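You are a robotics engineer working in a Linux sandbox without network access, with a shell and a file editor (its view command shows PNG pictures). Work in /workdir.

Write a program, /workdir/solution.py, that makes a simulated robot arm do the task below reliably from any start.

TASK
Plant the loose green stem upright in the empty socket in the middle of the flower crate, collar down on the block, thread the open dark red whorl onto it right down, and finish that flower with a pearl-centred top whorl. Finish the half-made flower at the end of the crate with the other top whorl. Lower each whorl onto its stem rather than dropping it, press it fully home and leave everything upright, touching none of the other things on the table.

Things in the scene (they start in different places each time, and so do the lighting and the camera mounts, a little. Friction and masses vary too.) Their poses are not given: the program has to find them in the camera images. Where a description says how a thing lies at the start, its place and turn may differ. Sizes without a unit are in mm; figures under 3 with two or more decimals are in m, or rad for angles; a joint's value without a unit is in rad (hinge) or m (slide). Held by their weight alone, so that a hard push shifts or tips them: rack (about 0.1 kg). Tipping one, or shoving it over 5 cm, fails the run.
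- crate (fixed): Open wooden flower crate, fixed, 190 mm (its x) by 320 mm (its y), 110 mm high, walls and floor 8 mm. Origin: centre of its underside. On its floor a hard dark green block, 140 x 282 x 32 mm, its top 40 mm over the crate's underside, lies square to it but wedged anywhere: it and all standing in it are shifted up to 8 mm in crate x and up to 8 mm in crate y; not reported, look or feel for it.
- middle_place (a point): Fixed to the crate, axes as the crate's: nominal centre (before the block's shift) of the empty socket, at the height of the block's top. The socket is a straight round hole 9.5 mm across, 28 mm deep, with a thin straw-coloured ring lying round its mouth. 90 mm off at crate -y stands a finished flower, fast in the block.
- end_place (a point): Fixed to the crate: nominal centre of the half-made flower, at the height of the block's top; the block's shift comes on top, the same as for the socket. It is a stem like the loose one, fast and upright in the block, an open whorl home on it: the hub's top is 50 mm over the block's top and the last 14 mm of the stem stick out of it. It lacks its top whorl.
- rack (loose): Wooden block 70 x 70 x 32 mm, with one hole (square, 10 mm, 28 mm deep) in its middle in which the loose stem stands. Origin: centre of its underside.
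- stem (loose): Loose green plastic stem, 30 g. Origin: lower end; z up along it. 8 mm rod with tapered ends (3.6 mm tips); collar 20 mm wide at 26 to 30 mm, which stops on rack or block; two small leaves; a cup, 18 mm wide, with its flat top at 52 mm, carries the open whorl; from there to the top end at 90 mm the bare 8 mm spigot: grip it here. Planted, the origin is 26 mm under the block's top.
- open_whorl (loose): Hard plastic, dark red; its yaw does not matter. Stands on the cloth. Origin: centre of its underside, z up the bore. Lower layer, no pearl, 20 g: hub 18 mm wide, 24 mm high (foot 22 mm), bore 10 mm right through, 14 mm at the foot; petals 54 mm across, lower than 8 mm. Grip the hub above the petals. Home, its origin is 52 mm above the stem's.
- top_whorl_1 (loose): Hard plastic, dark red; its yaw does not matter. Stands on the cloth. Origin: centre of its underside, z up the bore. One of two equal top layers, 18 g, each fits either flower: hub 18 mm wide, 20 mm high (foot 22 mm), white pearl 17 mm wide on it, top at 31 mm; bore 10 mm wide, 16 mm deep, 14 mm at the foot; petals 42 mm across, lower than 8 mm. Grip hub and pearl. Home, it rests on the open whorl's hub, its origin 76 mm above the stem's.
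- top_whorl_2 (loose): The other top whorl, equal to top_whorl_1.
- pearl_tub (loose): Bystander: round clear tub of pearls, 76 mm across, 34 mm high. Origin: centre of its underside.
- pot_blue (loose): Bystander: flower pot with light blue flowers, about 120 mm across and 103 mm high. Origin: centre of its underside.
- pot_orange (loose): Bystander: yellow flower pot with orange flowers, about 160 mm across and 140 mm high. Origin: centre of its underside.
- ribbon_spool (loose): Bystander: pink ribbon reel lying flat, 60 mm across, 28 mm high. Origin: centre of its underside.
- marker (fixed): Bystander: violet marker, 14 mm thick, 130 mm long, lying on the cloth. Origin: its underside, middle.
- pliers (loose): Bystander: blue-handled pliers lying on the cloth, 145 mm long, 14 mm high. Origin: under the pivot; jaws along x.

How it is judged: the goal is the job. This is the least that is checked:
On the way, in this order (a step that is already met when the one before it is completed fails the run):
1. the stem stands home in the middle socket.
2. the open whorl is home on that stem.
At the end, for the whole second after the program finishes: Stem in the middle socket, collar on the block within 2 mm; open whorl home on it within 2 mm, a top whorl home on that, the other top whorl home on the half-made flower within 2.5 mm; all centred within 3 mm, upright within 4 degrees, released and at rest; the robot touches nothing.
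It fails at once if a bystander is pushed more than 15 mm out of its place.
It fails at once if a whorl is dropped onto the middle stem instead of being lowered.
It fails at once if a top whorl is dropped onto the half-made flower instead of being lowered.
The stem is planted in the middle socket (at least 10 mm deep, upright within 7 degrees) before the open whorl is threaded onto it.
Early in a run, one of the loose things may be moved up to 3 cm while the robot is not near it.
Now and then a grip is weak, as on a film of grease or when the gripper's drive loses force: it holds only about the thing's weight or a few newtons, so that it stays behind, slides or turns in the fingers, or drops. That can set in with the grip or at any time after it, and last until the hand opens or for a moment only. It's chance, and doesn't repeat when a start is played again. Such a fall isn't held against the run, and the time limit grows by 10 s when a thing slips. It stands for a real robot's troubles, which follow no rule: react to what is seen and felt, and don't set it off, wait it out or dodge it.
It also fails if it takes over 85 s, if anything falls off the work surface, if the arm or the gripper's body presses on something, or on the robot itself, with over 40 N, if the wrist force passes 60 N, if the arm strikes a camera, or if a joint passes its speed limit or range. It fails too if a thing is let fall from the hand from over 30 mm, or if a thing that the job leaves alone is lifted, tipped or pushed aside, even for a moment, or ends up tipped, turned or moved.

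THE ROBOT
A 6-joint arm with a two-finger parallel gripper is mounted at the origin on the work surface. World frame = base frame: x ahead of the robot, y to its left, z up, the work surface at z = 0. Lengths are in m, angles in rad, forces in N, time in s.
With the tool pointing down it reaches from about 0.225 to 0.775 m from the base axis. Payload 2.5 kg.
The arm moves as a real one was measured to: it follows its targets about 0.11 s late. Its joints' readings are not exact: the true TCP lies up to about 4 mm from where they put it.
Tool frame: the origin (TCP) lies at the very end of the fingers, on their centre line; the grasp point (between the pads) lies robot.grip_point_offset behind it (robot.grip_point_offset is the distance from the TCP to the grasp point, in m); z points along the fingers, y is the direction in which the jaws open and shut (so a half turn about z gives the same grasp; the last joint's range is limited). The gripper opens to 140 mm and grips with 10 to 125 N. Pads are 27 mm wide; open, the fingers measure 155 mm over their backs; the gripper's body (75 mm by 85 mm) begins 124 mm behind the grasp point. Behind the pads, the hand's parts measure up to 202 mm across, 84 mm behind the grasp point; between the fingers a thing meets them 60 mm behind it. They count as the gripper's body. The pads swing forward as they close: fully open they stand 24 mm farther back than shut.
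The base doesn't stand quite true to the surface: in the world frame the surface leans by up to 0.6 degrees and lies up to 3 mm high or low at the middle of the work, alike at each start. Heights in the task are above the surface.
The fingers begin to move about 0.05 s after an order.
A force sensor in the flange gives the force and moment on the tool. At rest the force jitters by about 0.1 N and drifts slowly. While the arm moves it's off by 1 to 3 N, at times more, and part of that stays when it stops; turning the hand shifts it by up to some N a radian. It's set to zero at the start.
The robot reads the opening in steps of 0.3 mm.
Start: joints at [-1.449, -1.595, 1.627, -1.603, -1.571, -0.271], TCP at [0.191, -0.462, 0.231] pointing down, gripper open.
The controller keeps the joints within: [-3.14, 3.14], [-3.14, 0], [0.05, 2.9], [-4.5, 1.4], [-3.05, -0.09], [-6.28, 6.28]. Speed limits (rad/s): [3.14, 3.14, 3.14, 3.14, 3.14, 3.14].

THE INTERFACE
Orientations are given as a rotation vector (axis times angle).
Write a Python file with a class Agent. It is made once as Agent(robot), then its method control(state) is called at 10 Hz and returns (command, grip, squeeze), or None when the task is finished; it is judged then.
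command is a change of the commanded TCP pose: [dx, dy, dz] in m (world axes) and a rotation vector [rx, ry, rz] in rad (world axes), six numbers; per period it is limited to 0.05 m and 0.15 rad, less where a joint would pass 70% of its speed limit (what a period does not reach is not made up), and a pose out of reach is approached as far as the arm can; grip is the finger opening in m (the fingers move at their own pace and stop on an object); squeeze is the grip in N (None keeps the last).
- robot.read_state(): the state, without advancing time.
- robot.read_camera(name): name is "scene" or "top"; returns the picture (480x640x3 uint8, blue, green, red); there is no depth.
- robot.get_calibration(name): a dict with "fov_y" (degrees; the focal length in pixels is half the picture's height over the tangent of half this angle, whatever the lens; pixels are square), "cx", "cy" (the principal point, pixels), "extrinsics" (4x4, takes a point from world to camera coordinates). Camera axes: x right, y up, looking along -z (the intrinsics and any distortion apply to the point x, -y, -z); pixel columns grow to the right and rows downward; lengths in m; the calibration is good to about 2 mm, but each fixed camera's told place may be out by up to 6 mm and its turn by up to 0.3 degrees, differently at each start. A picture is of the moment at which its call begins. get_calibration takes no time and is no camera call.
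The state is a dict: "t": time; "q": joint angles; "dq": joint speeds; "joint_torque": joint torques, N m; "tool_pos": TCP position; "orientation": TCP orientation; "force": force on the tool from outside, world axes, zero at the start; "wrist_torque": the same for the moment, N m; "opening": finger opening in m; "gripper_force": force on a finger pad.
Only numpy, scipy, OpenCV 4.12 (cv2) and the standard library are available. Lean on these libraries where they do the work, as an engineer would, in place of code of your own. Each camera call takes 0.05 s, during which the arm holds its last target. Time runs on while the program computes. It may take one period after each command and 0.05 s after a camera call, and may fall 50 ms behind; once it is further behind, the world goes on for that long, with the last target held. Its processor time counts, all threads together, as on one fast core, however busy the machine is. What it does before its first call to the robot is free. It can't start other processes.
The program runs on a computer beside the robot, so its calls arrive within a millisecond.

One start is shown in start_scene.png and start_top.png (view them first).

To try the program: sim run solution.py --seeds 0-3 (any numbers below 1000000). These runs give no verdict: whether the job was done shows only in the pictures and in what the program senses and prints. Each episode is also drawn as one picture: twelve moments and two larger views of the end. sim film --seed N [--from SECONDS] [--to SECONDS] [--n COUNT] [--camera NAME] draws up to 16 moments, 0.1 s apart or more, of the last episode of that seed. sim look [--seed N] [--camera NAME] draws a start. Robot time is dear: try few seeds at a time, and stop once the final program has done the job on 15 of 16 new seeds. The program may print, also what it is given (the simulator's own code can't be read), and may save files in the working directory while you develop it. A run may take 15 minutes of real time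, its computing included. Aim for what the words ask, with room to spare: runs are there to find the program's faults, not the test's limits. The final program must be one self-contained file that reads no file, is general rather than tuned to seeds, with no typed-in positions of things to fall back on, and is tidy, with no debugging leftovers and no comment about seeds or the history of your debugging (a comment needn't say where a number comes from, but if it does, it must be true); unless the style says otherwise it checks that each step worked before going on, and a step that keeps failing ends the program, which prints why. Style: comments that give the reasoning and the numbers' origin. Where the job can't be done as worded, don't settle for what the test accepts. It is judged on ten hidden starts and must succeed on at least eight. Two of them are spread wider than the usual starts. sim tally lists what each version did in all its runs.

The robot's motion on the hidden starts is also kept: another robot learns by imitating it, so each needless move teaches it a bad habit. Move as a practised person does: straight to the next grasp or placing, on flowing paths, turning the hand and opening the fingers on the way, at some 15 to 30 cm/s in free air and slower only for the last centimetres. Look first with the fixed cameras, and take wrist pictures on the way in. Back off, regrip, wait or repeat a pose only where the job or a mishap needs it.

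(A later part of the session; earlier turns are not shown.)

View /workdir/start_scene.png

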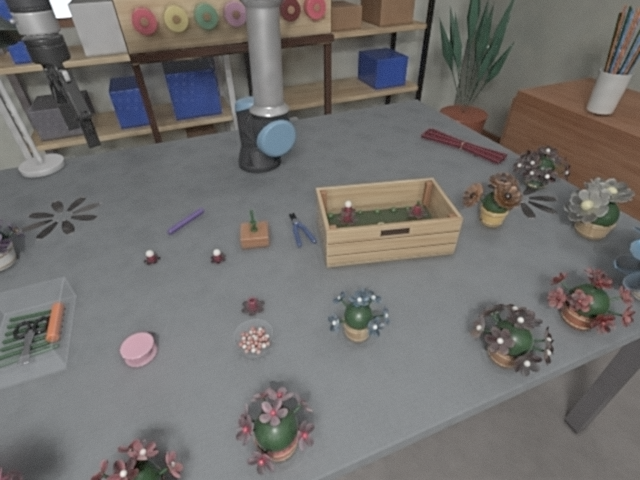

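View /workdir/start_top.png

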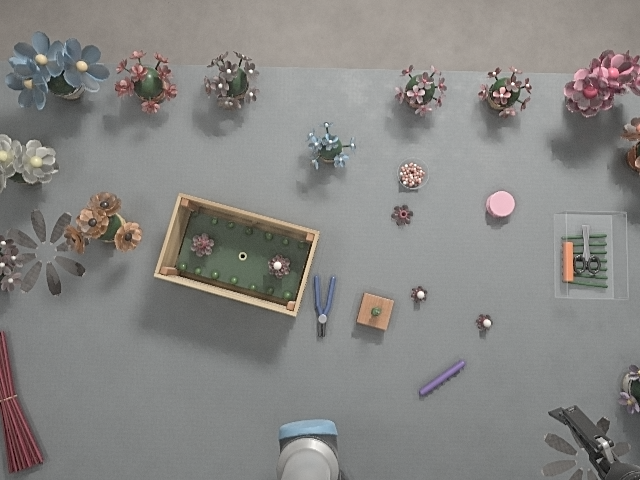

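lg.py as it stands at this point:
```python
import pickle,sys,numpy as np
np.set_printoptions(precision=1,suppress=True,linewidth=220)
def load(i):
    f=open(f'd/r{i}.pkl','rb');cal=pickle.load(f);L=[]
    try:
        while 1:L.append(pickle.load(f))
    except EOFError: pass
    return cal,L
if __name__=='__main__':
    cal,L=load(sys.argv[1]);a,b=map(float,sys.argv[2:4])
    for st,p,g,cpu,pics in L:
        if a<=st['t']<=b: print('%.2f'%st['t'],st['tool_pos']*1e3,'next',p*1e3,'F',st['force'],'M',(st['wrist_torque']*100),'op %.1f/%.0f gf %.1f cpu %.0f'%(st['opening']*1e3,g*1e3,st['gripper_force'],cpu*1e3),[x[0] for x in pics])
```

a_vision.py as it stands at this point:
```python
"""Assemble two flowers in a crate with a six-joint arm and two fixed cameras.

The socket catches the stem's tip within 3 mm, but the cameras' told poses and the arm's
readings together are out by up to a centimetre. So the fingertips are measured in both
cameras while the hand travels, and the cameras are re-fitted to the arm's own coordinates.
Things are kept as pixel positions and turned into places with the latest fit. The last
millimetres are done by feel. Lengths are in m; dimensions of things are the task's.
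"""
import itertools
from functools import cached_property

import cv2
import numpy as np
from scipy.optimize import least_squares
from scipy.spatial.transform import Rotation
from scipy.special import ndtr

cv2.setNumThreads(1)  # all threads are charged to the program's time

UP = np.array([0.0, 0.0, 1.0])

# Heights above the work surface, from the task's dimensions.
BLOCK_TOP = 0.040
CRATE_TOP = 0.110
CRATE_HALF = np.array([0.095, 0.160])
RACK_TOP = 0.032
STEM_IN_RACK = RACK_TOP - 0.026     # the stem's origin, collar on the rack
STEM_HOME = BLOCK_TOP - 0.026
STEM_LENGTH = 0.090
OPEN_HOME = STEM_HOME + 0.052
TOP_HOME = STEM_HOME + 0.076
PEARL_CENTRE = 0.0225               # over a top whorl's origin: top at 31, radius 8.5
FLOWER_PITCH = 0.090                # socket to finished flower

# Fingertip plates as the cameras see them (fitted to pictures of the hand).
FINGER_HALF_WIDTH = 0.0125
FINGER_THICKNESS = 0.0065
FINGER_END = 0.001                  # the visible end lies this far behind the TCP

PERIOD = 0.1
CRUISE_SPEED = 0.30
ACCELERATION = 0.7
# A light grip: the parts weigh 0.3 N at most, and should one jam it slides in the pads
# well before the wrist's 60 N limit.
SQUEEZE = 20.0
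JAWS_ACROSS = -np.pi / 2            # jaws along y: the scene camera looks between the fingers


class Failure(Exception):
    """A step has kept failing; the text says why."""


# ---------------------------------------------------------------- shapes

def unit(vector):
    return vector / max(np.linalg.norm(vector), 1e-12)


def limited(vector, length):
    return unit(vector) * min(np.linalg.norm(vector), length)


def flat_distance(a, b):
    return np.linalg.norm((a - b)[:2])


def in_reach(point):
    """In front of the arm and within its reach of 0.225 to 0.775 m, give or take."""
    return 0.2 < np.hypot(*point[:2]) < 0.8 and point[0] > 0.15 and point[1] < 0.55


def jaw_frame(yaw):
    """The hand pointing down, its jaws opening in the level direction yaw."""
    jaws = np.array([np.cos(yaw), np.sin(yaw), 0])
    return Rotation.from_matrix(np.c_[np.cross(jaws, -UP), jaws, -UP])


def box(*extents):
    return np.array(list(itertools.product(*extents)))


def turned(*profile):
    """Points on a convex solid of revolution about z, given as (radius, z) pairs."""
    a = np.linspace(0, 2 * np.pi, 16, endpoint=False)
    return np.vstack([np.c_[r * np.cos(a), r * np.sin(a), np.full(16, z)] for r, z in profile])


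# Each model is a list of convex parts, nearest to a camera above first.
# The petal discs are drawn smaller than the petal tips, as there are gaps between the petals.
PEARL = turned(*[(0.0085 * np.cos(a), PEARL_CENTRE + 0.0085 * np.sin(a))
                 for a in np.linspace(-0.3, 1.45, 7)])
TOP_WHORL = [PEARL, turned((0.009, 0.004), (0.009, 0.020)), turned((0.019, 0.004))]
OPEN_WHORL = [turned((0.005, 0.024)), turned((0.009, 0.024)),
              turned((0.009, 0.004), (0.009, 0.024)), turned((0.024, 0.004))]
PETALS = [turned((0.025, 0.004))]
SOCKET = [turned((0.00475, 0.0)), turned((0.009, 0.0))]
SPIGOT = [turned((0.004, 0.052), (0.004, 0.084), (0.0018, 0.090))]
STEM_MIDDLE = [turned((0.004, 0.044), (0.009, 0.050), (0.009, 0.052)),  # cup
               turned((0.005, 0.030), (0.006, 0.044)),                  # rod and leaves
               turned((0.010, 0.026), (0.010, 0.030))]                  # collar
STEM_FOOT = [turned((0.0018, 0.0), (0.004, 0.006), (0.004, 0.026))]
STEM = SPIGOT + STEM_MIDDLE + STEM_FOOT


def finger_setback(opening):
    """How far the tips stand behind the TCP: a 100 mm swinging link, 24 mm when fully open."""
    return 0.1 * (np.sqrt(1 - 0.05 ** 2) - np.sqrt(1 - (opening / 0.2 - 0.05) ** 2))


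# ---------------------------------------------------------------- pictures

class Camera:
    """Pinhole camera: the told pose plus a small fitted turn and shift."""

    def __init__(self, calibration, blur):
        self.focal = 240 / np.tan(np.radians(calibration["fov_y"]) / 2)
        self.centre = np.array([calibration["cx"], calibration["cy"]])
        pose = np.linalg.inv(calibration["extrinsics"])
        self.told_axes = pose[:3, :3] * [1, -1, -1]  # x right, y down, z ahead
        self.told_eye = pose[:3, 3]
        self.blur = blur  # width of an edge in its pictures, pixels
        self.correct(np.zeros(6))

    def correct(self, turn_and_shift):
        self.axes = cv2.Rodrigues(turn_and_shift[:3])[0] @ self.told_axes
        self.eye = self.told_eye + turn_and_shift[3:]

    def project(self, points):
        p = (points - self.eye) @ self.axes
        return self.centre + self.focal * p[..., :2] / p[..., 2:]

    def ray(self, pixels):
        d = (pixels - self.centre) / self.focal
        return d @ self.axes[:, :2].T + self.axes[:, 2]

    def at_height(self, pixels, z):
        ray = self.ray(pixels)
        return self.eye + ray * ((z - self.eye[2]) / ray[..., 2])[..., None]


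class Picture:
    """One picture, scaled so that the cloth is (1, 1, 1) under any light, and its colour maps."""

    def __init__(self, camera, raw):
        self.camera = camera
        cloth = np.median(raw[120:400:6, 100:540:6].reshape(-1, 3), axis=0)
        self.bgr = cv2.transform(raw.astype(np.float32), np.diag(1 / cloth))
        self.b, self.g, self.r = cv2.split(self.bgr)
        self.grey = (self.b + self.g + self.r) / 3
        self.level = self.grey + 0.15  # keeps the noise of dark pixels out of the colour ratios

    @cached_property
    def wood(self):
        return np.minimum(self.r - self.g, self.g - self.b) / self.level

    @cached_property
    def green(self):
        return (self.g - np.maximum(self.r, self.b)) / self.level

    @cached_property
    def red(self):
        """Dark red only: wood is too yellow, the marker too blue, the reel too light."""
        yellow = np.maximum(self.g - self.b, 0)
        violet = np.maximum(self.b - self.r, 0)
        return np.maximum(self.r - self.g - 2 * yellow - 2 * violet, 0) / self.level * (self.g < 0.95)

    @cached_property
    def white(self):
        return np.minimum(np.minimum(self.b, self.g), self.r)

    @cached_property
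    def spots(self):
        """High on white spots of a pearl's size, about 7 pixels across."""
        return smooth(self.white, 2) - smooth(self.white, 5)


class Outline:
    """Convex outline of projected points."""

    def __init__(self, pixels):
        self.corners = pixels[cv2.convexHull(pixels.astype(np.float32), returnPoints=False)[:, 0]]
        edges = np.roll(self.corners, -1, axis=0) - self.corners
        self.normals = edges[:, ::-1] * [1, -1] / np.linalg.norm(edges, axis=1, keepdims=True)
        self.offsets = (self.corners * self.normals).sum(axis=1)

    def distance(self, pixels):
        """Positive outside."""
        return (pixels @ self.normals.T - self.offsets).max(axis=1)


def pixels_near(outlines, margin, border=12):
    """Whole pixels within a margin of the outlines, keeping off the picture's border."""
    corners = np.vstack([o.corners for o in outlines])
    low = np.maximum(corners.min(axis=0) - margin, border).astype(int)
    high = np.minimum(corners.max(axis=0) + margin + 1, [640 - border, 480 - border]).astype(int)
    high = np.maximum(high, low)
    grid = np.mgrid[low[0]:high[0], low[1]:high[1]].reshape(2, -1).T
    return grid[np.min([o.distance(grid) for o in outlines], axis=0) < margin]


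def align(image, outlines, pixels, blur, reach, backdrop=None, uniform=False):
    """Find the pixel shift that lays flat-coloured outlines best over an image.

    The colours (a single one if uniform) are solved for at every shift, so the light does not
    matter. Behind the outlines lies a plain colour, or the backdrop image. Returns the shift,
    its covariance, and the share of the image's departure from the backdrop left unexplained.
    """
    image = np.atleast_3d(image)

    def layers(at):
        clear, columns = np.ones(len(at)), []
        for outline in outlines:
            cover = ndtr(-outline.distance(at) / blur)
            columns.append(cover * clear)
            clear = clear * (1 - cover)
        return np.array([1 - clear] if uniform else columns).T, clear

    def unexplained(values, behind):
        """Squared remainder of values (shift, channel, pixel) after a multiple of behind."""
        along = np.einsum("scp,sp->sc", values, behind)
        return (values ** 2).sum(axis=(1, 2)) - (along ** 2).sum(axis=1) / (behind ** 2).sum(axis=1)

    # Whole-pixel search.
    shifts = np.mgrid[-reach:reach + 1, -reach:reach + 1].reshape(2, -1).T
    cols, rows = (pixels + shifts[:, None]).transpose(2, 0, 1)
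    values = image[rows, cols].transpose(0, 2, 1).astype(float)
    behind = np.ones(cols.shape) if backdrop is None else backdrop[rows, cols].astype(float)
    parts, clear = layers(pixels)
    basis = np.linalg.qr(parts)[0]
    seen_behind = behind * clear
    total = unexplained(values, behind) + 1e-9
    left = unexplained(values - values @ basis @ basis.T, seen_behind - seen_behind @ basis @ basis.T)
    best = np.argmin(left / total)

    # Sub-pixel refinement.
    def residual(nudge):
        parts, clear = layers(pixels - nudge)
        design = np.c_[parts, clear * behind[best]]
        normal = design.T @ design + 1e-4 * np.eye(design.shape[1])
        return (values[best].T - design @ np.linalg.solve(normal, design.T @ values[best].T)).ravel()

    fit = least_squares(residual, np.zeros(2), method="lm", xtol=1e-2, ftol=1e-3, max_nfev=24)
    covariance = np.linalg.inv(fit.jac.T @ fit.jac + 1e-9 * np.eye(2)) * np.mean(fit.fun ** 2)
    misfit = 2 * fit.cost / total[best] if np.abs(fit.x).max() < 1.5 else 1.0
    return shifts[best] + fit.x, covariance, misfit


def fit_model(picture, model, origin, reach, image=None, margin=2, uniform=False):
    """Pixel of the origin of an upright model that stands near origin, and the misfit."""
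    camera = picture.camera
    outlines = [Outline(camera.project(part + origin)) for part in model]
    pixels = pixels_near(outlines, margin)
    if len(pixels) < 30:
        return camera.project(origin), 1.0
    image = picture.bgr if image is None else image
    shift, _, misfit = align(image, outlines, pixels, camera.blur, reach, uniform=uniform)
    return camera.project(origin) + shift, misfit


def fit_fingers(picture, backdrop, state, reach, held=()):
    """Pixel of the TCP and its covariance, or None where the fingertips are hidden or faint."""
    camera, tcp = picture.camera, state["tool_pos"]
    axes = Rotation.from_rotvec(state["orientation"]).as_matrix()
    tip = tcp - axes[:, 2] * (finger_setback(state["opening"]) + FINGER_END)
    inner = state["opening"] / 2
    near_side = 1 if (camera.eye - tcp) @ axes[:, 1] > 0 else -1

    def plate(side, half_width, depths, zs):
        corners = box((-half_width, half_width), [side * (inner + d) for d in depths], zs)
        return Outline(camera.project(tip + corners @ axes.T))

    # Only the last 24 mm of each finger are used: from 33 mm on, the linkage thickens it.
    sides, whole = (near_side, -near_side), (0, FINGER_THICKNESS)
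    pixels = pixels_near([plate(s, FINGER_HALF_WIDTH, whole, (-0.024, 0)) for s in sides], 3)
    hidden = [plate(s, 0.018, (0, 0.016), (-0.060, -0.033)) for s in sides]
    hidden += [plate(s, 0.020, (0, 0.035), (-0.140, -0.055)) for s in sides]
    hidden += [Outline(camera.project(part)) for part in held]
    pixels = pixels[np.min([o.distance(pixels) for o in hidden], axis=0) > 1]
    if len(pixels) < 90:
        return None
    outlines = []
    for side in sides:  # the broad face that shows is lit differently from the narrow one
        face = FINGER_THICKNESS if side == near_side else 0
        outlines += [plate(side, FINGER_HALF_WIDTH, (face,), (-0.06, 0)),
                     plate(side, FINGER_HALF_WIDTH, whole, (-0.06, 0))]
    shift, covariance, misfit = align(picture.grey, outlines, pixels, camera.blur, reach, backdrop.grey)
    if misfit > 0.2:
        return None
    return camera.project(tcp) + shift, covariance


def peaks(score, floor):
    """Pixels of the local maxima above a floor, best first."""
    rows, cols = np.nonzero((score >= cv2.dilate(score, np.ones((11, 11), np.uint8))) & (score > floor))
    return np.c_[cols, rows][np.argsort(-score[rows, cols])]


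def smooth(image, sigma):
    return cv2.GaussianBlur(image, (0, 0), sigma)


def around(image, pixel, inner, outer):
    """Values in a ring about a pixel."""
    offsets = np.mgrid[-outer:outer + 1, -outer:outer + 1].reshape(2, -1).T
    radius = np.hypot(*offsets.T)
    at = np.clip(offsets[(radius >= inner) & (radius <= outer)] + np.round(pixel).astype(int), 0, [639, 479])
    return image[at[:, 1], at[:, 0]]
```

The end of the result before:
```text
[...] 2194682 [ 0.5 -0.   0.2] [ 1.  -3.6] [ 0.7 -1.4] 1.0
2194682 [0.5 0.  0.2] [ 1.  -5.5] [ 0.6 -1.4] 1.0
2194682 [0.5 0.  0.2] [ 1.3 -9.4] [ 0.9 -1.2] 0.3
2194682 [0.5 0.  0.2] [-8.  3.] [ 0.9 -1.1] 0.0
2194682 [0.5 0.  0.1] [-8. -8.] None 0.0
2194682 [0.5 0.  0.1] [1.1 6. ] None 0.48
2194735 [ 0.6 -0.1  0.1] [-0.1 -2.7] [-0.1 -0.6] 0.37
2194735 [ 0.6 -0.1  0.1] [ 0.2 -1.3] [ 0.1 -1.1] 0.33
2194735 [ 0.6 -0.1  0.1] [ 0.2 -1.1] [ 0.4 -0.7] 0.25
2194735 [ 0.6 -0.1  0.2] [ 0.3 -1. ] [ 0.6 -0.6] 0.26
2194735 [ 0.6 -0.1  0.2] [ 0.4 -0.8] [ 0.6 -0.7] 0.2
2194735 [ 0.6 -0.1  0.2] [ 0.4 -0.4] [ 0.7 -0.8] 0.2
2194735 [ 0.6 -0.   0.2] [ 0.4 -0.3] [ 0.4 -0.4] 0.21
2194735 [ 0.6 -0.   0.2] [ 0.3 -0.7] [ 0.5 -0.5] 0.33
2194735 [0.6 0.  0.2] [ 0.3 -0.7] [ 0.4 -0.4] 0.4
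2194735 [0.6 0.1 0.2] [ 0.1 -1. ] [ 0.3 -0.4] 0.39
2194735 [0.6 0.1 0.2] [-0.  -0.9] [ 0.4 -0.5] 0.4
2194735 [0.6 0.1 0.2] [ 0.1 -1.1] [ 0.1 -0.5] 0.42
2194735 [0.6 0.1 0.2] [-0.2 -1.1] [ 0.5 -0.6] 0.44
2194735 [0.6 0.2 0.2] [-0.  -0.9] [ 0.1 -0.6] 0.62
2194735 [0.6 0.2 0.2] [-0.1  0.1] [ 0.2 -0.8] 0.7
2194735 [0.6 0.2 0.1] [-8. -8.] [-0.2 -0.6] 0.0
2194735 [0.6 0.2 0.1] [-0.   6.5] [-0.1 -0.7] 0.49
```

```bash
cd /workdir; python3 - <<'E'
s=open('a_vision.py').read()
a=s.index('def align(');b=s.index('def fit_model')
s=s[:a]+'''def align(image, outlines, pixels, blur, reach, backdrop=None, uniform=False):
    """Find the pixel shift that lays flat-coloured outlines best over an image.

    The colours (a single one if uniform) are solved for at every shift, so the light does not
    matter. Behind the outlines lies a plain colour, or the backdrop image. Returns the shift,
    its covariance, and the share of the image's departure from the backdrop left unexplained.
    """
    def layers(at):
        clear, columns = np.ones(len(at)), []
        for outline in outlines:
            cover = ndtr(-outline.distance(at) / blur)
            columns.append(cover * clear)
            clear = clear * (1 - cover)
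        return np.linalg.qr(np.array([1 - clear] if uniform else columns).T)[0], clear

    def without(values, behind):
        return values - behind * (values * behind).sum(-1, keepdims=True) / (behind ** 2).sum(-1, keepdims=True)

    def remainder(values, behind, nudge):
        """What neither the outlines nor the backdrop explain; the last axis runs over the pixels."""
        basis, clear = layers(pixels - nudge)
        behind = behind * clear
        return without(values - values @ basis @ basis.T, behind - behind @ basis @ basis.T)

    # Search by whole pixels, then refine.
    shifts = np.mgrid[-reach:reach + 1, -reach:reach + 1].reshape(2, -1).T
    cols, rows = np.clip(pixels + shifts[:, None], 0, [639, 479]).transpose(2, 0, 1)
    values = np.atleast_3d(image)[rows, cols].transpose(0, 2, 1).astype(float)
    behind = np.ones_like(values[:, :1]) if backdrop is None else backdrop[rows, cols].transpose(0, 2, 1) + 1e-3
    total = (without(values, behind) ** 2).sum(axis=(1, 2))
    best = np.argmin(((remainder(values, behind, 0) ** 2).sum(axis=(1, 2)) + 1e-6) / (total + 1e-6))
    fit = least_squares(lambda nudge: remainder(values[best], behind[best], nudge).ravel(), np.zeros(2),
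                        method="lm", xtol=1e-2, ftol=1e-3, max_nfev=24)
    covariance = np.linalg.inv(fit.jac.T @ fit.jac + 1e-9 * np.eye(2)) * np.mean(fit.fun ** 2)
    misfit = (2 * fit.cost + 1e-6) / (total[best] + 1e-6) if np.abs(fit.x).max() < 1.5 else 1.0
    return shifts[best] + fit.x, covariance * values.shape[1], misfit  # the channels share their noise


'''+s[b:]
a=s.index('def fit_fingers(');b=s.index('def peaks')
s=s[:a]+'''def fit_fingers(picture, backdrop, state, reach, held=()):
    """Pixel of the TCP and its covariance, or None where the fingertips are hidden or faint.

    held lists the parts of a thing that hangs below the fingertips; they are fitted along.
    """
    camera, tcp = picture.camera, state["tool_pos"]
    axes = Rotation.from_rotvec(state["orientation"]).as_matrix()
    tip = tcp - axes[:, 2] * (finger_setback(state["opening"]) + FINGER_END)
    inner = state["opening"] / 2
    near_side = 1 if (camera.eye - tcp) @ axes[:, 1] > 0 else -1

    def plate(side, half_width, depths, zs):
        corners = box((-half_width, half_width), [side * (inner + d) for d in depths], zs)
        return Outline(camera.project(tip + corners @ axes.T))

    # Only the last 24 mm of each finger are used: from 33 mm on, the linkage thickens it.
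    sides, whole = (near_side, -near_side), (0, FINGER_THICKNESS)
    held = [Outline(camera.project(part)) for part in held]
    pixels = pixels_near([plate(s, FINGER_HALF_WIDTH, whole, (-0.024, 0)) for s in sides] + held, 3)
    linkage = [plate(s, 0.018, (0, 0.016), (-0.060, -0.033)) for s in sides]
    linkage += [plate(s, 0.020, (0, 0.035), (-0.140, -0.055)) for s in sides]
    pixels = pixels[np.min([o.distance(pixels) for o in linkage], axis=0) > 1]
    if len(pixels) < 90:
        return None
    outlines = []
    for side in sides:  # the broad face that shows is lit differently from the narrow one
        face = FINGER_THICKNESS if side == near_side else 0
        outlines += [plate(side, FINGER_HALF_WIDTH, (face,), (-0.06, 0)),
                     plate(side, FINGER_HALF_WIDTH, whole, (-0.06, 0))]
    shift, covariance, misfit = align(picture.bgr, outlines + held, pixels, camera.blur, reach, backdrop.bgr)
    return (camera.project(tcp) + shift, covariance, misfit) if misfit < 0.5 else None


'''+s[b:]
s=s.replace('''def pixels_near(outlines, margin, border=12):
    """Whole pixels within a margin of the outlines, keeping off the picture's border."""''','''def pixels_near(outlines, margin):
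    """The picture's pixels within a margin of the outlines."""''').replace("margin, border).astype","margin, 0).astype").replace("[640 - border, 480 - border]","[640, 480]")
s=s.replace("turned((0.009, 0.004), (0.009, 0.024)), turned((0.024, 0.004))]","turned((0.009, 0.004), (0.009, 0.024)), turned((0.024, 0.001))]")
s=s.replace("TOP_WHORL = [PEARL, turned((0.009, 0.004), (0.009, 0.020)), turned((0.019, 0.004))]\n","")
open('a_vision.py','w').write(s)
E
cat > t6.py <<'E'
from a_vision import *
from lg import load
np.set_printoptions(precision=2)
for i in('2194685','2194682','2194735','2194683'):
    cal,L=load(i);cam=Camera(cal['scene'],.9);P=[p for l in L for p in l[4] if p[0]=='scene' and p[1]['t']<7.5 and p[1]['t']>1];first=Picture(cam,L[0][4][1][2])
    for _,st,im in P:
        pic=Picture(cam,im);o=st['tool_pos']-UP*.058;h=st['opening']<.01
        f=fit_fingers(pic,first,st,7,[p+o for p in STEM_MIDDLE+STEM_FOOT] if h else [])
        print(i,int(h),st['tool_pos'],None if f is None else (f[0]-cam.project(st['tool_pos']),np.sqrt(np.diag(f[1])),round(float(f[2]),2)))
E
python3 t6.py | sed 's/array//g'
```

```text
2194685 0 [ 0.28 -0.39  0.21] (([-1.61, -4.42]), ([0.03, 0.04]), 0.04)
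2194685 0 [ 0.33 -0.35  0.2 ] (([-1.49, -4.38]), ([0.03, 0.04]), 0.04)
2194685 0 [ 0.37 -0.31  0.19] (([-1.68, -4.41]), ([0.02, 0.04]), 0.04)
2194685 0 [ 0.42 -0.27  0.18] (([-1.79, -4.27]), ([0.03, 0.05]), 0.06)
2194685 0 [ 0.46 -0.23  0.17] (([-1.57, -4.17]), ([0.03, 0.08]), 0.11)
2194685 0 [ 0.48 -0.22  0.17] (([-1.06, -3.99]), ([0.03, 0.07]), 0.09)
2194685 0 [ 0.5  -0.2   0.15] (([-1.16, -3.9 ]), ([0.03, 0.07]), 0.07)
2194685 0 [ 0.52 -0.19  0.13] (([-1.44, -4.06]), ([0.02, 0.05]), 0.05)
2194685 0 [ 0.52 -0.18  0.11] (([-1.43, -3.99]), ([0.02, 0.05]), 0.04)
2194685 1 [ 0.53 -0.18  0.09] (([-1.89, -4.73]), ([0.06, 0.14]), 0.24)
2194685 1 [ 0.53 -0.17  0.12] (([-1.74, -4.66]), ([0.05, 0.13]), 0.19)
2194685 1 [ 0.53 -0.17  0.15] (([-1.39, -4.15]), ([0.04, 0.1 ]), 0.14)
2194685 1 [ 0.54 -0.15  0.17] (([-1.42, -4.56]), ([0.04, 0.09]), 0.12)
2194685 1 [ 0.54 -0.13  0.19] (([-1.38, -4.22]), ([0.04, 0.08]), 0.1)
2194685 1 [ 0.55 -0.11  0.2 ] (([-1.26, -4.9 ]), ([0.04, 0.08]), 0.11)
2194685 1 [ 0.56 -0.08  0.2 ] (([-1.16, -4.32]), ([0.04, 0.08]), 0.1)
2194685 1 [ 0.57 -0.06  0.2 ] (([-0.87, -4.63]), ([0.04, 0.09]), 0.11)
2194685 1 [ 0.58 -0.03  0.2 ] (([-0.82, -4.57]), ([0.04, 0.1 ]), 0.09)
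2194685 1 [ 0.59 -0.    0.2 ] (([-0.67, -4.76]), ([0.04, 0.08]), 0.08)
2194685 1 [0.6  0.03 0.2 ] (([-0.6 , -4.59]), ([0.04, 0.07]), 0.11)
2194685 1 [0.61 0.05 0.2 ] (([-0.51, -4.8 ]), ([0.03, 0.07]), 0.09)
2194685 1 [0.62 0.07 0.2 ] (([-0.4 , -4.44]), ([0.03, 0.07]), 0.1)
2194685 1 [0.62 0.09 0.18] (([-0.16, -4.3 ]), ([0.03, 0.06]), 0.07)
2194685 1 [0.62 0.1  0.16] (([ 0.02, -4.55]), ([0.03, 0.06]), 0.05)
2194685 1 [0.63 0.11 0.14] (([ 0.17, -4.26]), ([0.03, 0.07]), 0.06)
2194685 1 [0.63 0.11 0.12] (([ 0.15, -4.19]), ([0.05, 0.1 ]), 0.08)
2194682 0 [ 0.27 -0.39  0.21] (([ 1.36, -0.05]), ([0.03, 0.03]), 0.04)
2194682 0 [ 0.31 -0.35  0.19] (([ 1.12, -0.12]), ([0.02, 0.04]), 0.04)
2194682 0 [ 0.34 -0.31  0.18] (([ 0.85, -0.48]), ([0.03, 0.06]), 0.06)
2194682 0 [ 0.36 -0.29  0.16] (([ 0.95, -0.54]), ([0.03, 0.07]), 0.08)
2194682 0 [ 0.38 -0.28  0.15] (([ 1.39, -0.42]), ([0.03, 0.07]), 0.08)
2194682 0 [ 0.39 -0.26  0.13] (([ 1.41, -0.51]), ([0.03, 0.07]), 0.08)
2194682 0 [ 0.4  -0.25  0.11] (([ 1.46, -0.8 ]), ([0.04, 0.08]), 0.11)
2194682 1 [ 0.4  -0.25  0.1 ] (([1.31, 0.66]), ([0.08, 0.17]), 0.33)
2194682 1 [ 0.4  -0.25  0.12] None
2194682 1 [ 0.4  -0.24  0.15] (([ 0.68, -1.23]), ([0.06, 0.15]), 0.24)
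2194682 1 [ 0.41 -0.22  0.17] (([ 0.99, -0.98]), ([0.05, 0.15]), 0.24)
2194682 1 [ 0.42 -0.2   0.19] (([ 0.36, -0.66]), ([0.05, 0.13]), 0.22)
2194682 1 [ 0.42 -0.17  0.2 ] (([ 0.37, -1.04]), ([0.05, 0.12]), 0.2)
2194682 1 [ 0.43 -0.15  0.2 ] (([ 0.52, -0.24]), ([0.04, 0.1 ]), 0.13)
2194682 1 [ 0.44 -0.12  0.2 ] (([ 0.14, -0.24]), ([0.06, 0.12]), 0.19)
2194682 1 [ 0.45 -0.09  0.2 ] (([ 0.64, -0.34]), ([0.04, 0.1 ]), 0.18)
2194682 1 [ 0.45 -0.06  0.2 ] (([ 0.7 , -0.99]), ([0.03, 0.07]), 0.13)
2194682 1 [ 0.46 -0.03  0.2 ] (([ 0.63, -1.26]), ([0.03, 0.07]), 0.11)
2194682 1 [ 0.47 -0.01  0.2 ] (([ 0.67, -1.  ]), ([0.03, 0.07]), 0.09)
2194682 1 [0.48 0.02 0.2 ] (([ 0.77, -1.35]), ([0.03, 0.07]), 0.08)
2194682 1 [0.48 0.03 0.19] (([ 0.92, -0.91]), ([0.04, 0.09]), 0.15)
2194682 1 [0.48 0.04 0.16] (([ 0.94, -1.59]), ([0.04, 0.08]), 0.15)
2194682 1 [0.49 0.05 0.14] (([ 0.32, -1.03]), ([0.06, 0.13]), 0.22)
2194682 1 [0.49 0.05 0.12] (([ 0.5, -1. ]), ([0.05, 0.13]), 0.17)
2194735 0 [ 0.28 -0.39  0.21] (([-0.05, -0.07]), ([0.03, 0.03]), 0.03)
2194735 0 [ 0.33 -0.35  0.21] (([-0.08, -0.1 ]), ([0.03, 0.04]), 0.04)
2194735 0 [ 0.37 -0.31  0.2 ] (([-0.19, -0.12]), ([0.03, 0.04]), 0.05)
2194735 0 [ 0.42 -0.28  0.19] (([-0.24, -0.29]), ([0.03, 0.05]), 0.05)
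2194735 0 [ 0.46 -0.24  0.18] (([-0.33, -0.4 ]), ([0.03, 0.07]), 0.08)
2194735 0 [ 0.51 -0.2   0.17] (([ 0.3 , -0.42]), ([0.03, 0.08]), 0.1)
2194735 0 [ 0.53 -0.19  0.16] (([ 0.4 , -0.28]), ([0.03, 0.07]), 0.08)
2194735 0 [ 0.55 -0.17  0.15] (([-0.02, -0.28]), ([0.02, 0.05]), 0.05)
2194735 0 [ 0.56 -0.15  0.13] (([-0.06, -0.4 ]), ([0.02, 0.05]), 0.05)
2194735 0 [ 0.57 -0.15  0.11] (([ 0.04, -0.36]), ([0.03, 0.06]), 0.06)
2194735 1 [ 0.58 -0.14  0.1 ] (([-0.12, -0.29]), ([0.05, 0.11]), 0.13)
2194735 1 [ 0.58 -0.14  0.12] (([ 0.07, -0.53]), ([0.05, 0.11]), 0.13)
2194735 1 [ 0.58 -0.13  0.15] (([ 0.01, -0.82]), ([0.03, 0.07]), 0.08)
2194735 1 [ 0.58 -0.11  0.17] (([ 0.23, -0.65]), ([0.03, 0.07]), 0.08)
2194735 1 [ 0.58 -0.09  0.19] (([ 0.32, -0.54]), ([0.03, 0.07]), 0.08)
2194735 1 [ 0.59 -0.06  0.2 ] (([ 0.39, -0.51]), ([0.03, 0.07]), 0.07)
2194735 1 [ 0.59 -0.03  0.2 ] (([ 0.45, -0.47]), ([0.04, 0.08]), 0.08)
2194735 1 [ 0.59 -0.    0.2 ] (([ 0.24, -0.38]), ([0.03, 0.07]), 0.08)
2194735 1 [0.59 0.03 0.2 ] (([ 0.2 , -0.63]), ([0.03, 0.07]), 0.09)
2194735 1 [0.6  0.06 0.2 ] (([ 0.13, -0.6 ]), ([0.03, 0.07]), 0.07)
2194735 1 [0.6  0.09 0.2 ] (([ 0.14, -0.73]), ([0.03, 0.07]), 0.09)
2194735 1 [0.6  0.12 0.2 ] (([ 0.09, -1.  ]), ([0.03, 0.06]), 0.06)
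2194735 1 [0.6  0.14 0.2 ] (([-0.05, -0.75]), ([0.03, 0.06]), 0.07)
2194735 1 [0.61 0.16 0.19] (([ 0.08, -0.58]), ([0.03, 0.06]), 0.08)
2194735 1 [0.61 0.17 0.17] (([ 0.03, -0.84]), ([0.04, 0.07]), 0.09)
2194735 1 [0.61 0.17 0.14] (([ 0.12, -0.83]), ([0.04, 0.08]), 0.09)
2194735 1 [0.61 0.18 0.12] (([ 0.11, -1.  ]), ([0.05, 0.1 ]), 0.11)
2194683 0 [ 0.29 -0.41  0.2 ] (([-0.09,  1.03]), ([0.02, 0.02]), 0.01)
2194683 0 [ 0.34 -0.38  0.19] (([-0.21,  1.02]), ([0.02, 0.03]), 0.02)
2194683 0 [ 0.37 -0.37  0.18] (([-0.28,  0.96]), ([0.02, 0.03]), 0.03)
2194683 0 [ 0.39 -0.36  0.17] (([-0.3 ,  1.06]), ([0.02, 0.05]), 0.04)
2194683 0 [ 0.41 -0.34  0.15] (([-0.31,  0.88]), ([0.03, 0.06]), 0.06)
2194683 0 [ 0.43 -0.33  0.13] (([0.11, 0.95]), ([0.03, 0.07]), 0.08)
2194683 0 [ 0.44 -0.33  0.11] (([0.47, 0.92]), ([0.03, 0.06]), 0.06)
2194683 1 [ 0.45 -0.33  0.1 ] (([0.76, 0.06]), ([0.05, 0.11]), 0.18)
2194683 1 [ 0.45 -0.32  0.12] (([ 0.36, -0.14]), ([0.05, 0.1 ]), 0.18)
2194683 1 [ 0.45 -0.31  0.15] (([ 0.72, -0.11]), ([0.04, 0.1 ]), 0.17)
2194683 1 [ 0.45 -0.29  0.17] (([ 0.69, -0.51]), ([0.05, 0.12]), 0.19)
2194683 1 [ 0.46 -0.27  0.18] (([ 1.01, -0.58]), ([0.04, 0.12]), 0.22)
2194683 1 [ 0.46 -0.24  0.19] (([-3.76,  3.76]), ([0.06, 0.15]), 0.31)
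2194683 1 [ 0.47 -0.21  0.2 ] (([ 0.64, -0.61]), ([0.06, 0.14]), 0.31)
2194683 1 [ 0.47 -0.19  0.2 ] (([-0.01, -0.35]), ([0.05, 0.13]), 0.28)
2194683 1 [ 0.48 -0.16  0.2 ] (([0.25, 0.4 ]), ([0.05, 0.13]), 0.23)
2194683 1 [ 0.48 -0.13  0.2 ] (([0.23, 0.71]), ([0.04, 0.12]), 0.21)
2194683 1 [ 0.49 -0.1   0.2 ] (([0.2 , 0.67]), ([0.04, 0.11]), 0.19)
2194683 1 [ 0.5  -0.07  0.2 ] (([0.34, 0.46]), ([0.04, 0.1 ]), 0.15)
2194683 1 [ 0.5  -0.04  0.2 ] (([0.84, 0.33]), ([0.04, 0.09]), 0.12)
2194683 1 [ 0.51 -0.01  0.2 ] (([0.7 , 0.63]), ([0.04, 0.11]), 0.12)
2194683 1 [0.51 0.01 0.2 ] (([0.99, 0.41]), ([0.04, 0.09]), 0.1)
2194683 1 [0.51 0.03 0.19] (([1.22, 0.73]), ([0.04, 0.09]), 0.1)
2194683 1 [0.52 0.04 0.16] (([1.09, 0.54]), ([0.05, 0.11]), 0.1)
2194683 1 [0.52 0.05 0.14] (([ 1.65, -0.22]), ([0.06, 0.13]), 0.14)
2194683 1 [0.52 0.05 0.12] (([ 1.9 , -1.71]), ([0.07, 0.14]), 0.17)
```

```bash
cd /workdir; cat > t6.py <<'E'
from a_vision import *
from lg import load
np.set_printoptions(precision=2)
for i in('2194685','2194682','2194735','2194683'):
    cal,L=load(i);cam=Camera(cal['scene'],.9);P=[p for l in L for p in l[4] if p[0]=='scene' and p[1]['t']<7.5 and p[1]['t']>1];first=Picture(cam,L[0][4][1][2])
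    for _,st,im in P:
        pic=Picture(cam,im);o=st['tool_pos']-UP*.058;h=st['opening']<.01
        if not h: continue
        out=[Outline(cam.project(p+o)) for p in STEM]
        px=pixels_near(out[1:],3);px=px[Outline(cam.project(turned((.019,.058),(.019,.09))+o)).distance(px)>1]
        r=[align(pic.bgr,out,px,.9,9,first.bgr,True)]
        ch=lambda p:np.dstack([p.g-p.r,p.g-p.b])
        px2=pixels_near(out[3:],3)
        r+=[align(pic.bgr,out,px2,.9,9,first.bgr,True)]
        print(i,st['tool_pos'],*[(f[0],np.sqrt(np.diag(f[1])),round(float(f[2]),2)) for f in r])
E
python3 t6.py | sed 's/array//g'
```

```text
2194685 [ 0.53 -0.18  0.09] (([-4.37,  8.94]), ([0.12, 0.21]), 0.27) (([-4.38,  8.89]), ([0.11, 0.19]), 0.23)
2194685 [ 0.53 -0.17  0.12] (([-2.34, 10.91]), ([0.14, 0.29]), 1.0) (([-2.43, 10.85]), ([0.17, 0.33]), 1.0)
2194685 [ 0.53 -0.17  0.15] (([-1.38, -4.  ]), ([0.06, 0.11]), 0.15) (([-1.4 , -4.01]), ([0.06, 0.12]), 0.16)
2194685 [ 0.54 -0.15  0.17] (([-1.32, -4.05]), ([0.05, 0.09]), 0.12) (([-1.33, -4.06]), ([0.05, 0.09]), 0.12)
2194685 [ 0.54 -0.13  0.19] (([-1.31, -4.09]), ([0.05, 0.09]), 0.12) (([-1.32, -4.1 ]), ([0.05, 0.09]), 0.12)
2194685 [ 0.55 -0.11  0.2 ] (([-1.4 , -4.34]), ([0.06, 0.12]), 0.17) (([-1.4 , -4.34]), ([0.06, 0.12]), 0.17)
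2194685 [ 0.56 -0.08  0.2 ] (([-1.34, -4.31]), ([0.06, 0.12]), 0.17) (([-1.32, -4.33]), ([0.06, 0.12]), 0.17)
2194685 [ 0.57 -0.06  0.2 ] (([-0.9 , -4.29]), ([0.08, 0.17]), 0.28) (([-0.88, -4.22]), ([0.09, 0.17]), 0.28)
2194685 [ 0.58 -0.03  0.2 ] (([-1.25, -4.28]), ([0.1 , 0.17]), 0.25) (([-1.34, -4.47]), ([0.1 , 0.18]), 0.29)
2194685 [ 0.59 -0.    0.2 ] (([-1.01, -4.33]), ([0.07, 0.12]), 0.19) (([-0.97, -4.38]), ([0.07, 0.13]), 0.2)
2194685 [0.6  0.03 0.2 ] (([-0.79, -4.34]), ([0.07, 0.12]), 0.27) (([-0.77, -4.32]), ([0.07, 0.12]), 0.26)
2194685 [0.61 0.05 0.2 ] (([-0.56, -4.72]), ([0.05, 0.12]), 0.18) (([-0.56, -4.72]), ([0.05, 0.13]), 0.18)
2194685 [0.62 0.07 0.2 ] (([-0.46, -4.6 ]), ([0.05, 0.09]), 0.1) (([-0.47, -4.59]), ([0.05, 0.09]), 0.11)
2194685 [0.62 0.09 0.18] (([-0.18, -4.21]), ([0.04, 0.08]), 0.09) (([-0.16, -4.21]), ([0.04, 0.09]), 0.1)
2194685 [0.62 0.1  0.16] (([-0.13, -3.99]), ([0.05, 0.11]), 0.13) (([-0.1 , -4.06]), ([0.05, 0.11]), 0.13)
2194685 [0.63 0.11 0.14] (([ 0.36, -3.83]), ([0.1 , 0.18]), 0.23) (([ 0.54, -4.07]), ([0.1 , 0.19]), 0.24)
2194685 [0.63 0.11 0.12] (([  1.05, -13.91]), ([0.12, 0.3 ]), 1.0) (([-0.23, -5.27]), ([0.14, 0.35]), 1.0)
2194682 [ 0.4  -0.25  0.1 ] (([-0.47, 11.23]), ([0.1 , 0.17]), 1.0) (([-1.54,  8.31]), ([0.1 , 0.17]), 0.29)
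2194682 [ 0.4  -0.25  0.12] (([ -1.65, -10.01]), ([0.12, 0.21]), 0.38) (([-1.61, -9.98]), ([0.12, 0.2 ]), 0.37)
2194682 [ 0.4  -0.24  0.15] (([ 0.77, -0.52]), ([0.1 , 0.17]), 0.32) (([ 0.78, -0.61]), ([0.09, 0.15]), 0.27)
2194682 [ 0.41 -0.22  0.17] (([ 0.51, -0.63]), ([0.09, 0.16]), 0.27) (([ 0.56, -0.63]), ([0.08, 0.14]), 0.23)
2194682 [ 0.42 -0.2   0.19] (([ 0.41, -0.35]), ([0.08, 0.16]), 0.28) (([ 0.48, -0.47]), ([0.08, 0.15]), 0.24)
2194682 [ 0.42 -0.17  0.2 ] (([ 0.26, -0.5 ]), ([0.09, 0.17]), 0.31) (([ 0.41, -0.48]), ([0.08, 0.14]), 0.23)
2194682 [ 0.43 -0.15  0.2 ] (([ 0.33, -0.99]), ([0.1 , 0.18]), 0.36) (([ 0.42, -1.08]), ([0.08, 0.15]), 0.27)
2194682 [ 0.44 -0.12  0.2 ] (([ 0.07, -0.56]), ([0.11, 0.22]), 0.39) (([ 0.02, -0.92]), ([0.11, 0.22]), 0.37)
2194682 [ 0.45 -0.09  0.2 ] (([ 0.71, -0.15]), ([0.07, 0.19]), 0.24) (([ 0.71, -0.16]), ([0.07, 0.19]), 0.24)
2194682 [ 0.45 -0.06  0.2 ] (([ 0.68, -1.05]), ([0.04, 0.1 ]), 0.14) (([ 0.68, -1.04]), ([0.04, 0.1 ]), 0.13)
2194682 [ 0.46 -0.03  0.2 ] (([ 0.66, -1.1 ]), ([0.05, 0.1 ]), 0.18) (([ 0.67, -1.09]), ([0.05, 0.1 ]), 0.15)
2194682 [ 0.47 -0.01  0.2 ] (([ 0.68, -0.98]), ([0.04, 0.11]), 0.15) (([ 0.69, -0.96]), ([0.04, 0.1 ]), 0.13)
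2194682 [0.48 0.02 0.2 ] (([ 0.82, -1.39]), ([0.04, 0.09]), 0.13) (([ 0.82, -1.37]), ([0.04, 0.09]), 0.12)
2194682 [0.48 0.03 0.19] (([ 0.91, -1.  ]), ([0.07, 0.13]), 0.22) (([ 0.91, -1.  ]), ([0.07, 0.13]), 0.22)
2194682 [0.48 0.04 0.16] (([ 0.96, -1.56]), ([0.07, 0.14]), 0.21) (([ 0.99, -1.52]), ([0.06, 0.13]), 0.18)
2194682 [0.49 0.05 0.14] (([ 0.79, -1.04]), ([0.09, 0.18]), 0.28) (([ 0.8 , -1.04]), ([0.08, 0.18]), 0.27)
2194682 [0.49 0.05 0.12] (([0.73, 0.12]), ([0.1 , 0.23]), 0.29) (([0.79, 0.06]), ([0.09, 0.22]), 0.25)
2194735 [ 0.58 -0.14  0.1 ] (([ -0.91, -10.45]), ([0.1 , 0.17]), 0.29) (([ -0.97, -10.75]), ([0.1 , 0.19]), 1.0)
2194735 [ 0.58 -0.14  0.12] (([ 0.15, -0.56]), ([0.1, 0.2]), 0.33) (([ 0.16, -0.59]), ([0.09, 0.19]), 0.3)
2194735 [ 0.58 -0.13  0.15] (([-0.06, -0.47]), ([0.05, 0.09]), 0.11) (([-0.04, -0.54]), ([0.05, 0.1 ]), 0.12)
2194735 [ 0.58 -0.11  0.17] (([ 0.14, -0.52]), ([0.05, 0.1 ]), 0.13) (([ 0.13, -0.52]), ([0.05, 0.1 ]), 0.13)
2194735 [ 0.58 -0.09  0.19] (([ 0.21, -0.38]), ([0.05, 0.1 ]), 0.12) (([ 0.19, -0.39]), ([0.05, 0.1 ]), 0.13)
2194735 [ 0.59 -0.06  0.2 ] (([ 0.21, -0.34]), ([0.05, 0.1 ]), 0.13) (([ 0.19, -0.35]), ([0.05, 0.1 ]), 0.13)
2194735 [ 0.59 -0.03  0.2 ] (([ 0.11, -0.58]), ([0.08, 0.16]), 0.26) (([ 0.12, -0.58]), ([0.08, 0.16]), 0.24)
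2194735 [ 0.59 -0.    0.2 ] (([-0.  ,  0.13]), ([0.05, 0.11]), 0.15) (([-0.01,  0.13]), ([0.05, 0.11]), 0.14)
2194735 [0.59 0.03 0.2 ] (([-0.04, -0.51]), ([0.04, 0.1 ]), 0.14) (([-0.05, -0.51]), ([0.04, 0.1 ]), 0.13)
2194735 [0.6  0.06 0.2 ] (([-0.1 , -0.57]), ([0.04, 0.11]), 0.14) (([-0.09, -0.56]), ([0.04, 0.11]), 0.14)
2194735 [0.6  0.09 0.2 ] (([-0.11, -0.66]), ([0.05, 0.11]), 0.18) (([-0.09, -0.68]), ([0.05, 0.11]), 0.16)
2194735 [0.6  0.12 0.2 ] (([-0.09, -0.98]), ([0.04, 0.09]), 0.13) (([-0.11, -0.96]), ([0.04, 0.09]), 0.12)
2194735 [0.6  0.14 0.2 ] (([-0.22, -0.79]), ([0.04, 0.09]), 0.11) (([-0.21, -0.79]), ([0.04, 0.08]), 0.09)
2194735 [0.61 0.16 0.19] (([-0.09, -0.33]), ([0.05, 0.09]), 0.13) (([-0.11, -0.32]), ([0.05, 0.09]), 0.12)
2194735 [0.61 0.17 0.17] (([-0.11, -0.08]), ([0.05, 0.1 ]), 0.14) (([-0.12, -0.08]), ([0.05, 0.1 ]), 0.13)
2194735 [0.61 0.17 0.14] (([0.12, 0.33]), ([0.06, 0.11]), 0.12) (([0.05, 0.28]), ([0.06, 0.12]), 0.13)
2194735 [0.61 0.18 0.12] (([1.17, 1.26]), ([0.23, 0.43]), 0.44) (([0.48, 1.3 ]), ([0.15, 0.37]), 0.38)
2194683 [ 0.45 -0.33  0.1 ] (([ -3.93, -10.89]), ([0.15, 0.21]), 1.0) (([ -3.9 , -10.85]), ([0.14, 0.21]), 1.0)
2194683 [ 0.45 -0.32  0.12] (([-3.73, -9.95]), ([0.12, 0.22]), 0.41) (([ -4.32, -11.71]), ([0.12, 0.19]), 1.0)
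2194683 [ 0.45 -0.31  0.15] (([0.43, 1.66]), ([0.09, 0.15]), 0.3) (([0.43, 1.69]), ([0.1 , 0.15]), 0.3)
2194683 [ 0.45 -0.29  0.17] (([0.56, 1.56]), ([0.08, 0.13]), 0.23) (([0.58, 1.64]), ([0.08, 0.13]), 0.23)
2194683 [ 0.46 -0.27  0.18] (([0.51, 1.56]), ([0.09, 0.16]), 0.31) (([0.55, 1.62]), ([0.09, 0.16]), 0.3)
2194683 [ 0.46 -0.24  0.19] (([0.48, 0.9 ]), ([0.09, 0.16]), 0.3) (([0.52, 1.02]), ([0.09, 0.16]), 0.3)
2194683 [ 0.47 -0.21  0.2 ] (([0.46, 1.25]), ([0.09, 0.16]), 0.31) (([0.54, 1.42]), ([0.09, 0.15]), 0.27)
2194683 [ 0.47 -0.19  0.2 ] (([0.54, 1.26]), ([0.09, 0.16]), 0.31) (([0.55, 1.36]), ([0.08, 0.15]), 0.28)
2194683 [ 0.48 -0.16  0.2 ] (([0.78, 1.1 ]), ([0.07, 0.14]), 0.24) (([0.76, 1.31]), ([0.07, 0.12]), 0.2)
2194683 [ 0.48 -0.13  0.2 ] (([0.79, 1.3 ]), ([0.07, 0.14]), 0.24) (([0.79, 1.4 ]), ([0.07, 0.13]), 0.21)
2194683 [ 0.49 -0.1   0.2 ] (([0.82, 1.13]), ([0.08, 0.16]), 0.3) (([0.84, 1.3 ]), ([0.08, 0.14]), 0.25)
2194683 [ 0.5  -0.07  0.2 ] (([0.83, 0.77]), ([0.09, 0.16]), 0.33) (([0.8 , 0.91]), ([0.09, 0.16]), 0.32)
2194683 [ 0.5  -0.04  0.2 ] (([0.85, 1.14]), ([0.07, 0.13]), 0.25) (([0.81, 1.35]), ([0.06, 0.13]), 0.22)
2194683 [ 0.51 -0.01  0.2 ] (([0.85, 0.89]), ([0.06, 0.16]), 0.23) (([0.83, 1.02]), ([0.06, 0.16]), 0.22)
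2194683 [0.51 0.01 0.2 ] (([0.95, 0.71]), ([0.06, 0.11]), 0.18) (([0.9 , 0.81]), ([0.06, 0.11]), 0.18)
2194683 [0.51 0.03 0.19] (([1.19, 1.32]), ([0.07, 0.16]), 0.25) (([1.16, 1.47]), ([0.08, 0.16]), 0.23)
2194683 [0.52 0.04 0.16] (([  1.57, -12.61]), ([0.09, 0.16]), 1.0) (([  1.43, -11.92]), ([0.08, 0.16]), 1.0)
2194683 [0.52 0.05 0.14] (([ 1.24, 10.35]), ([0.18, 0.43]), 0.2) (([ 1.36, 10.49]), ([0.19, 0.44]), 0.19)
2194683 [0.52 0.05 0.12] (([1.66, 4.14]), ([0.21, 0.5 ]), 0.28) (([1.64, 3.87]), ([0.22, 0.51]), 0.28)
```

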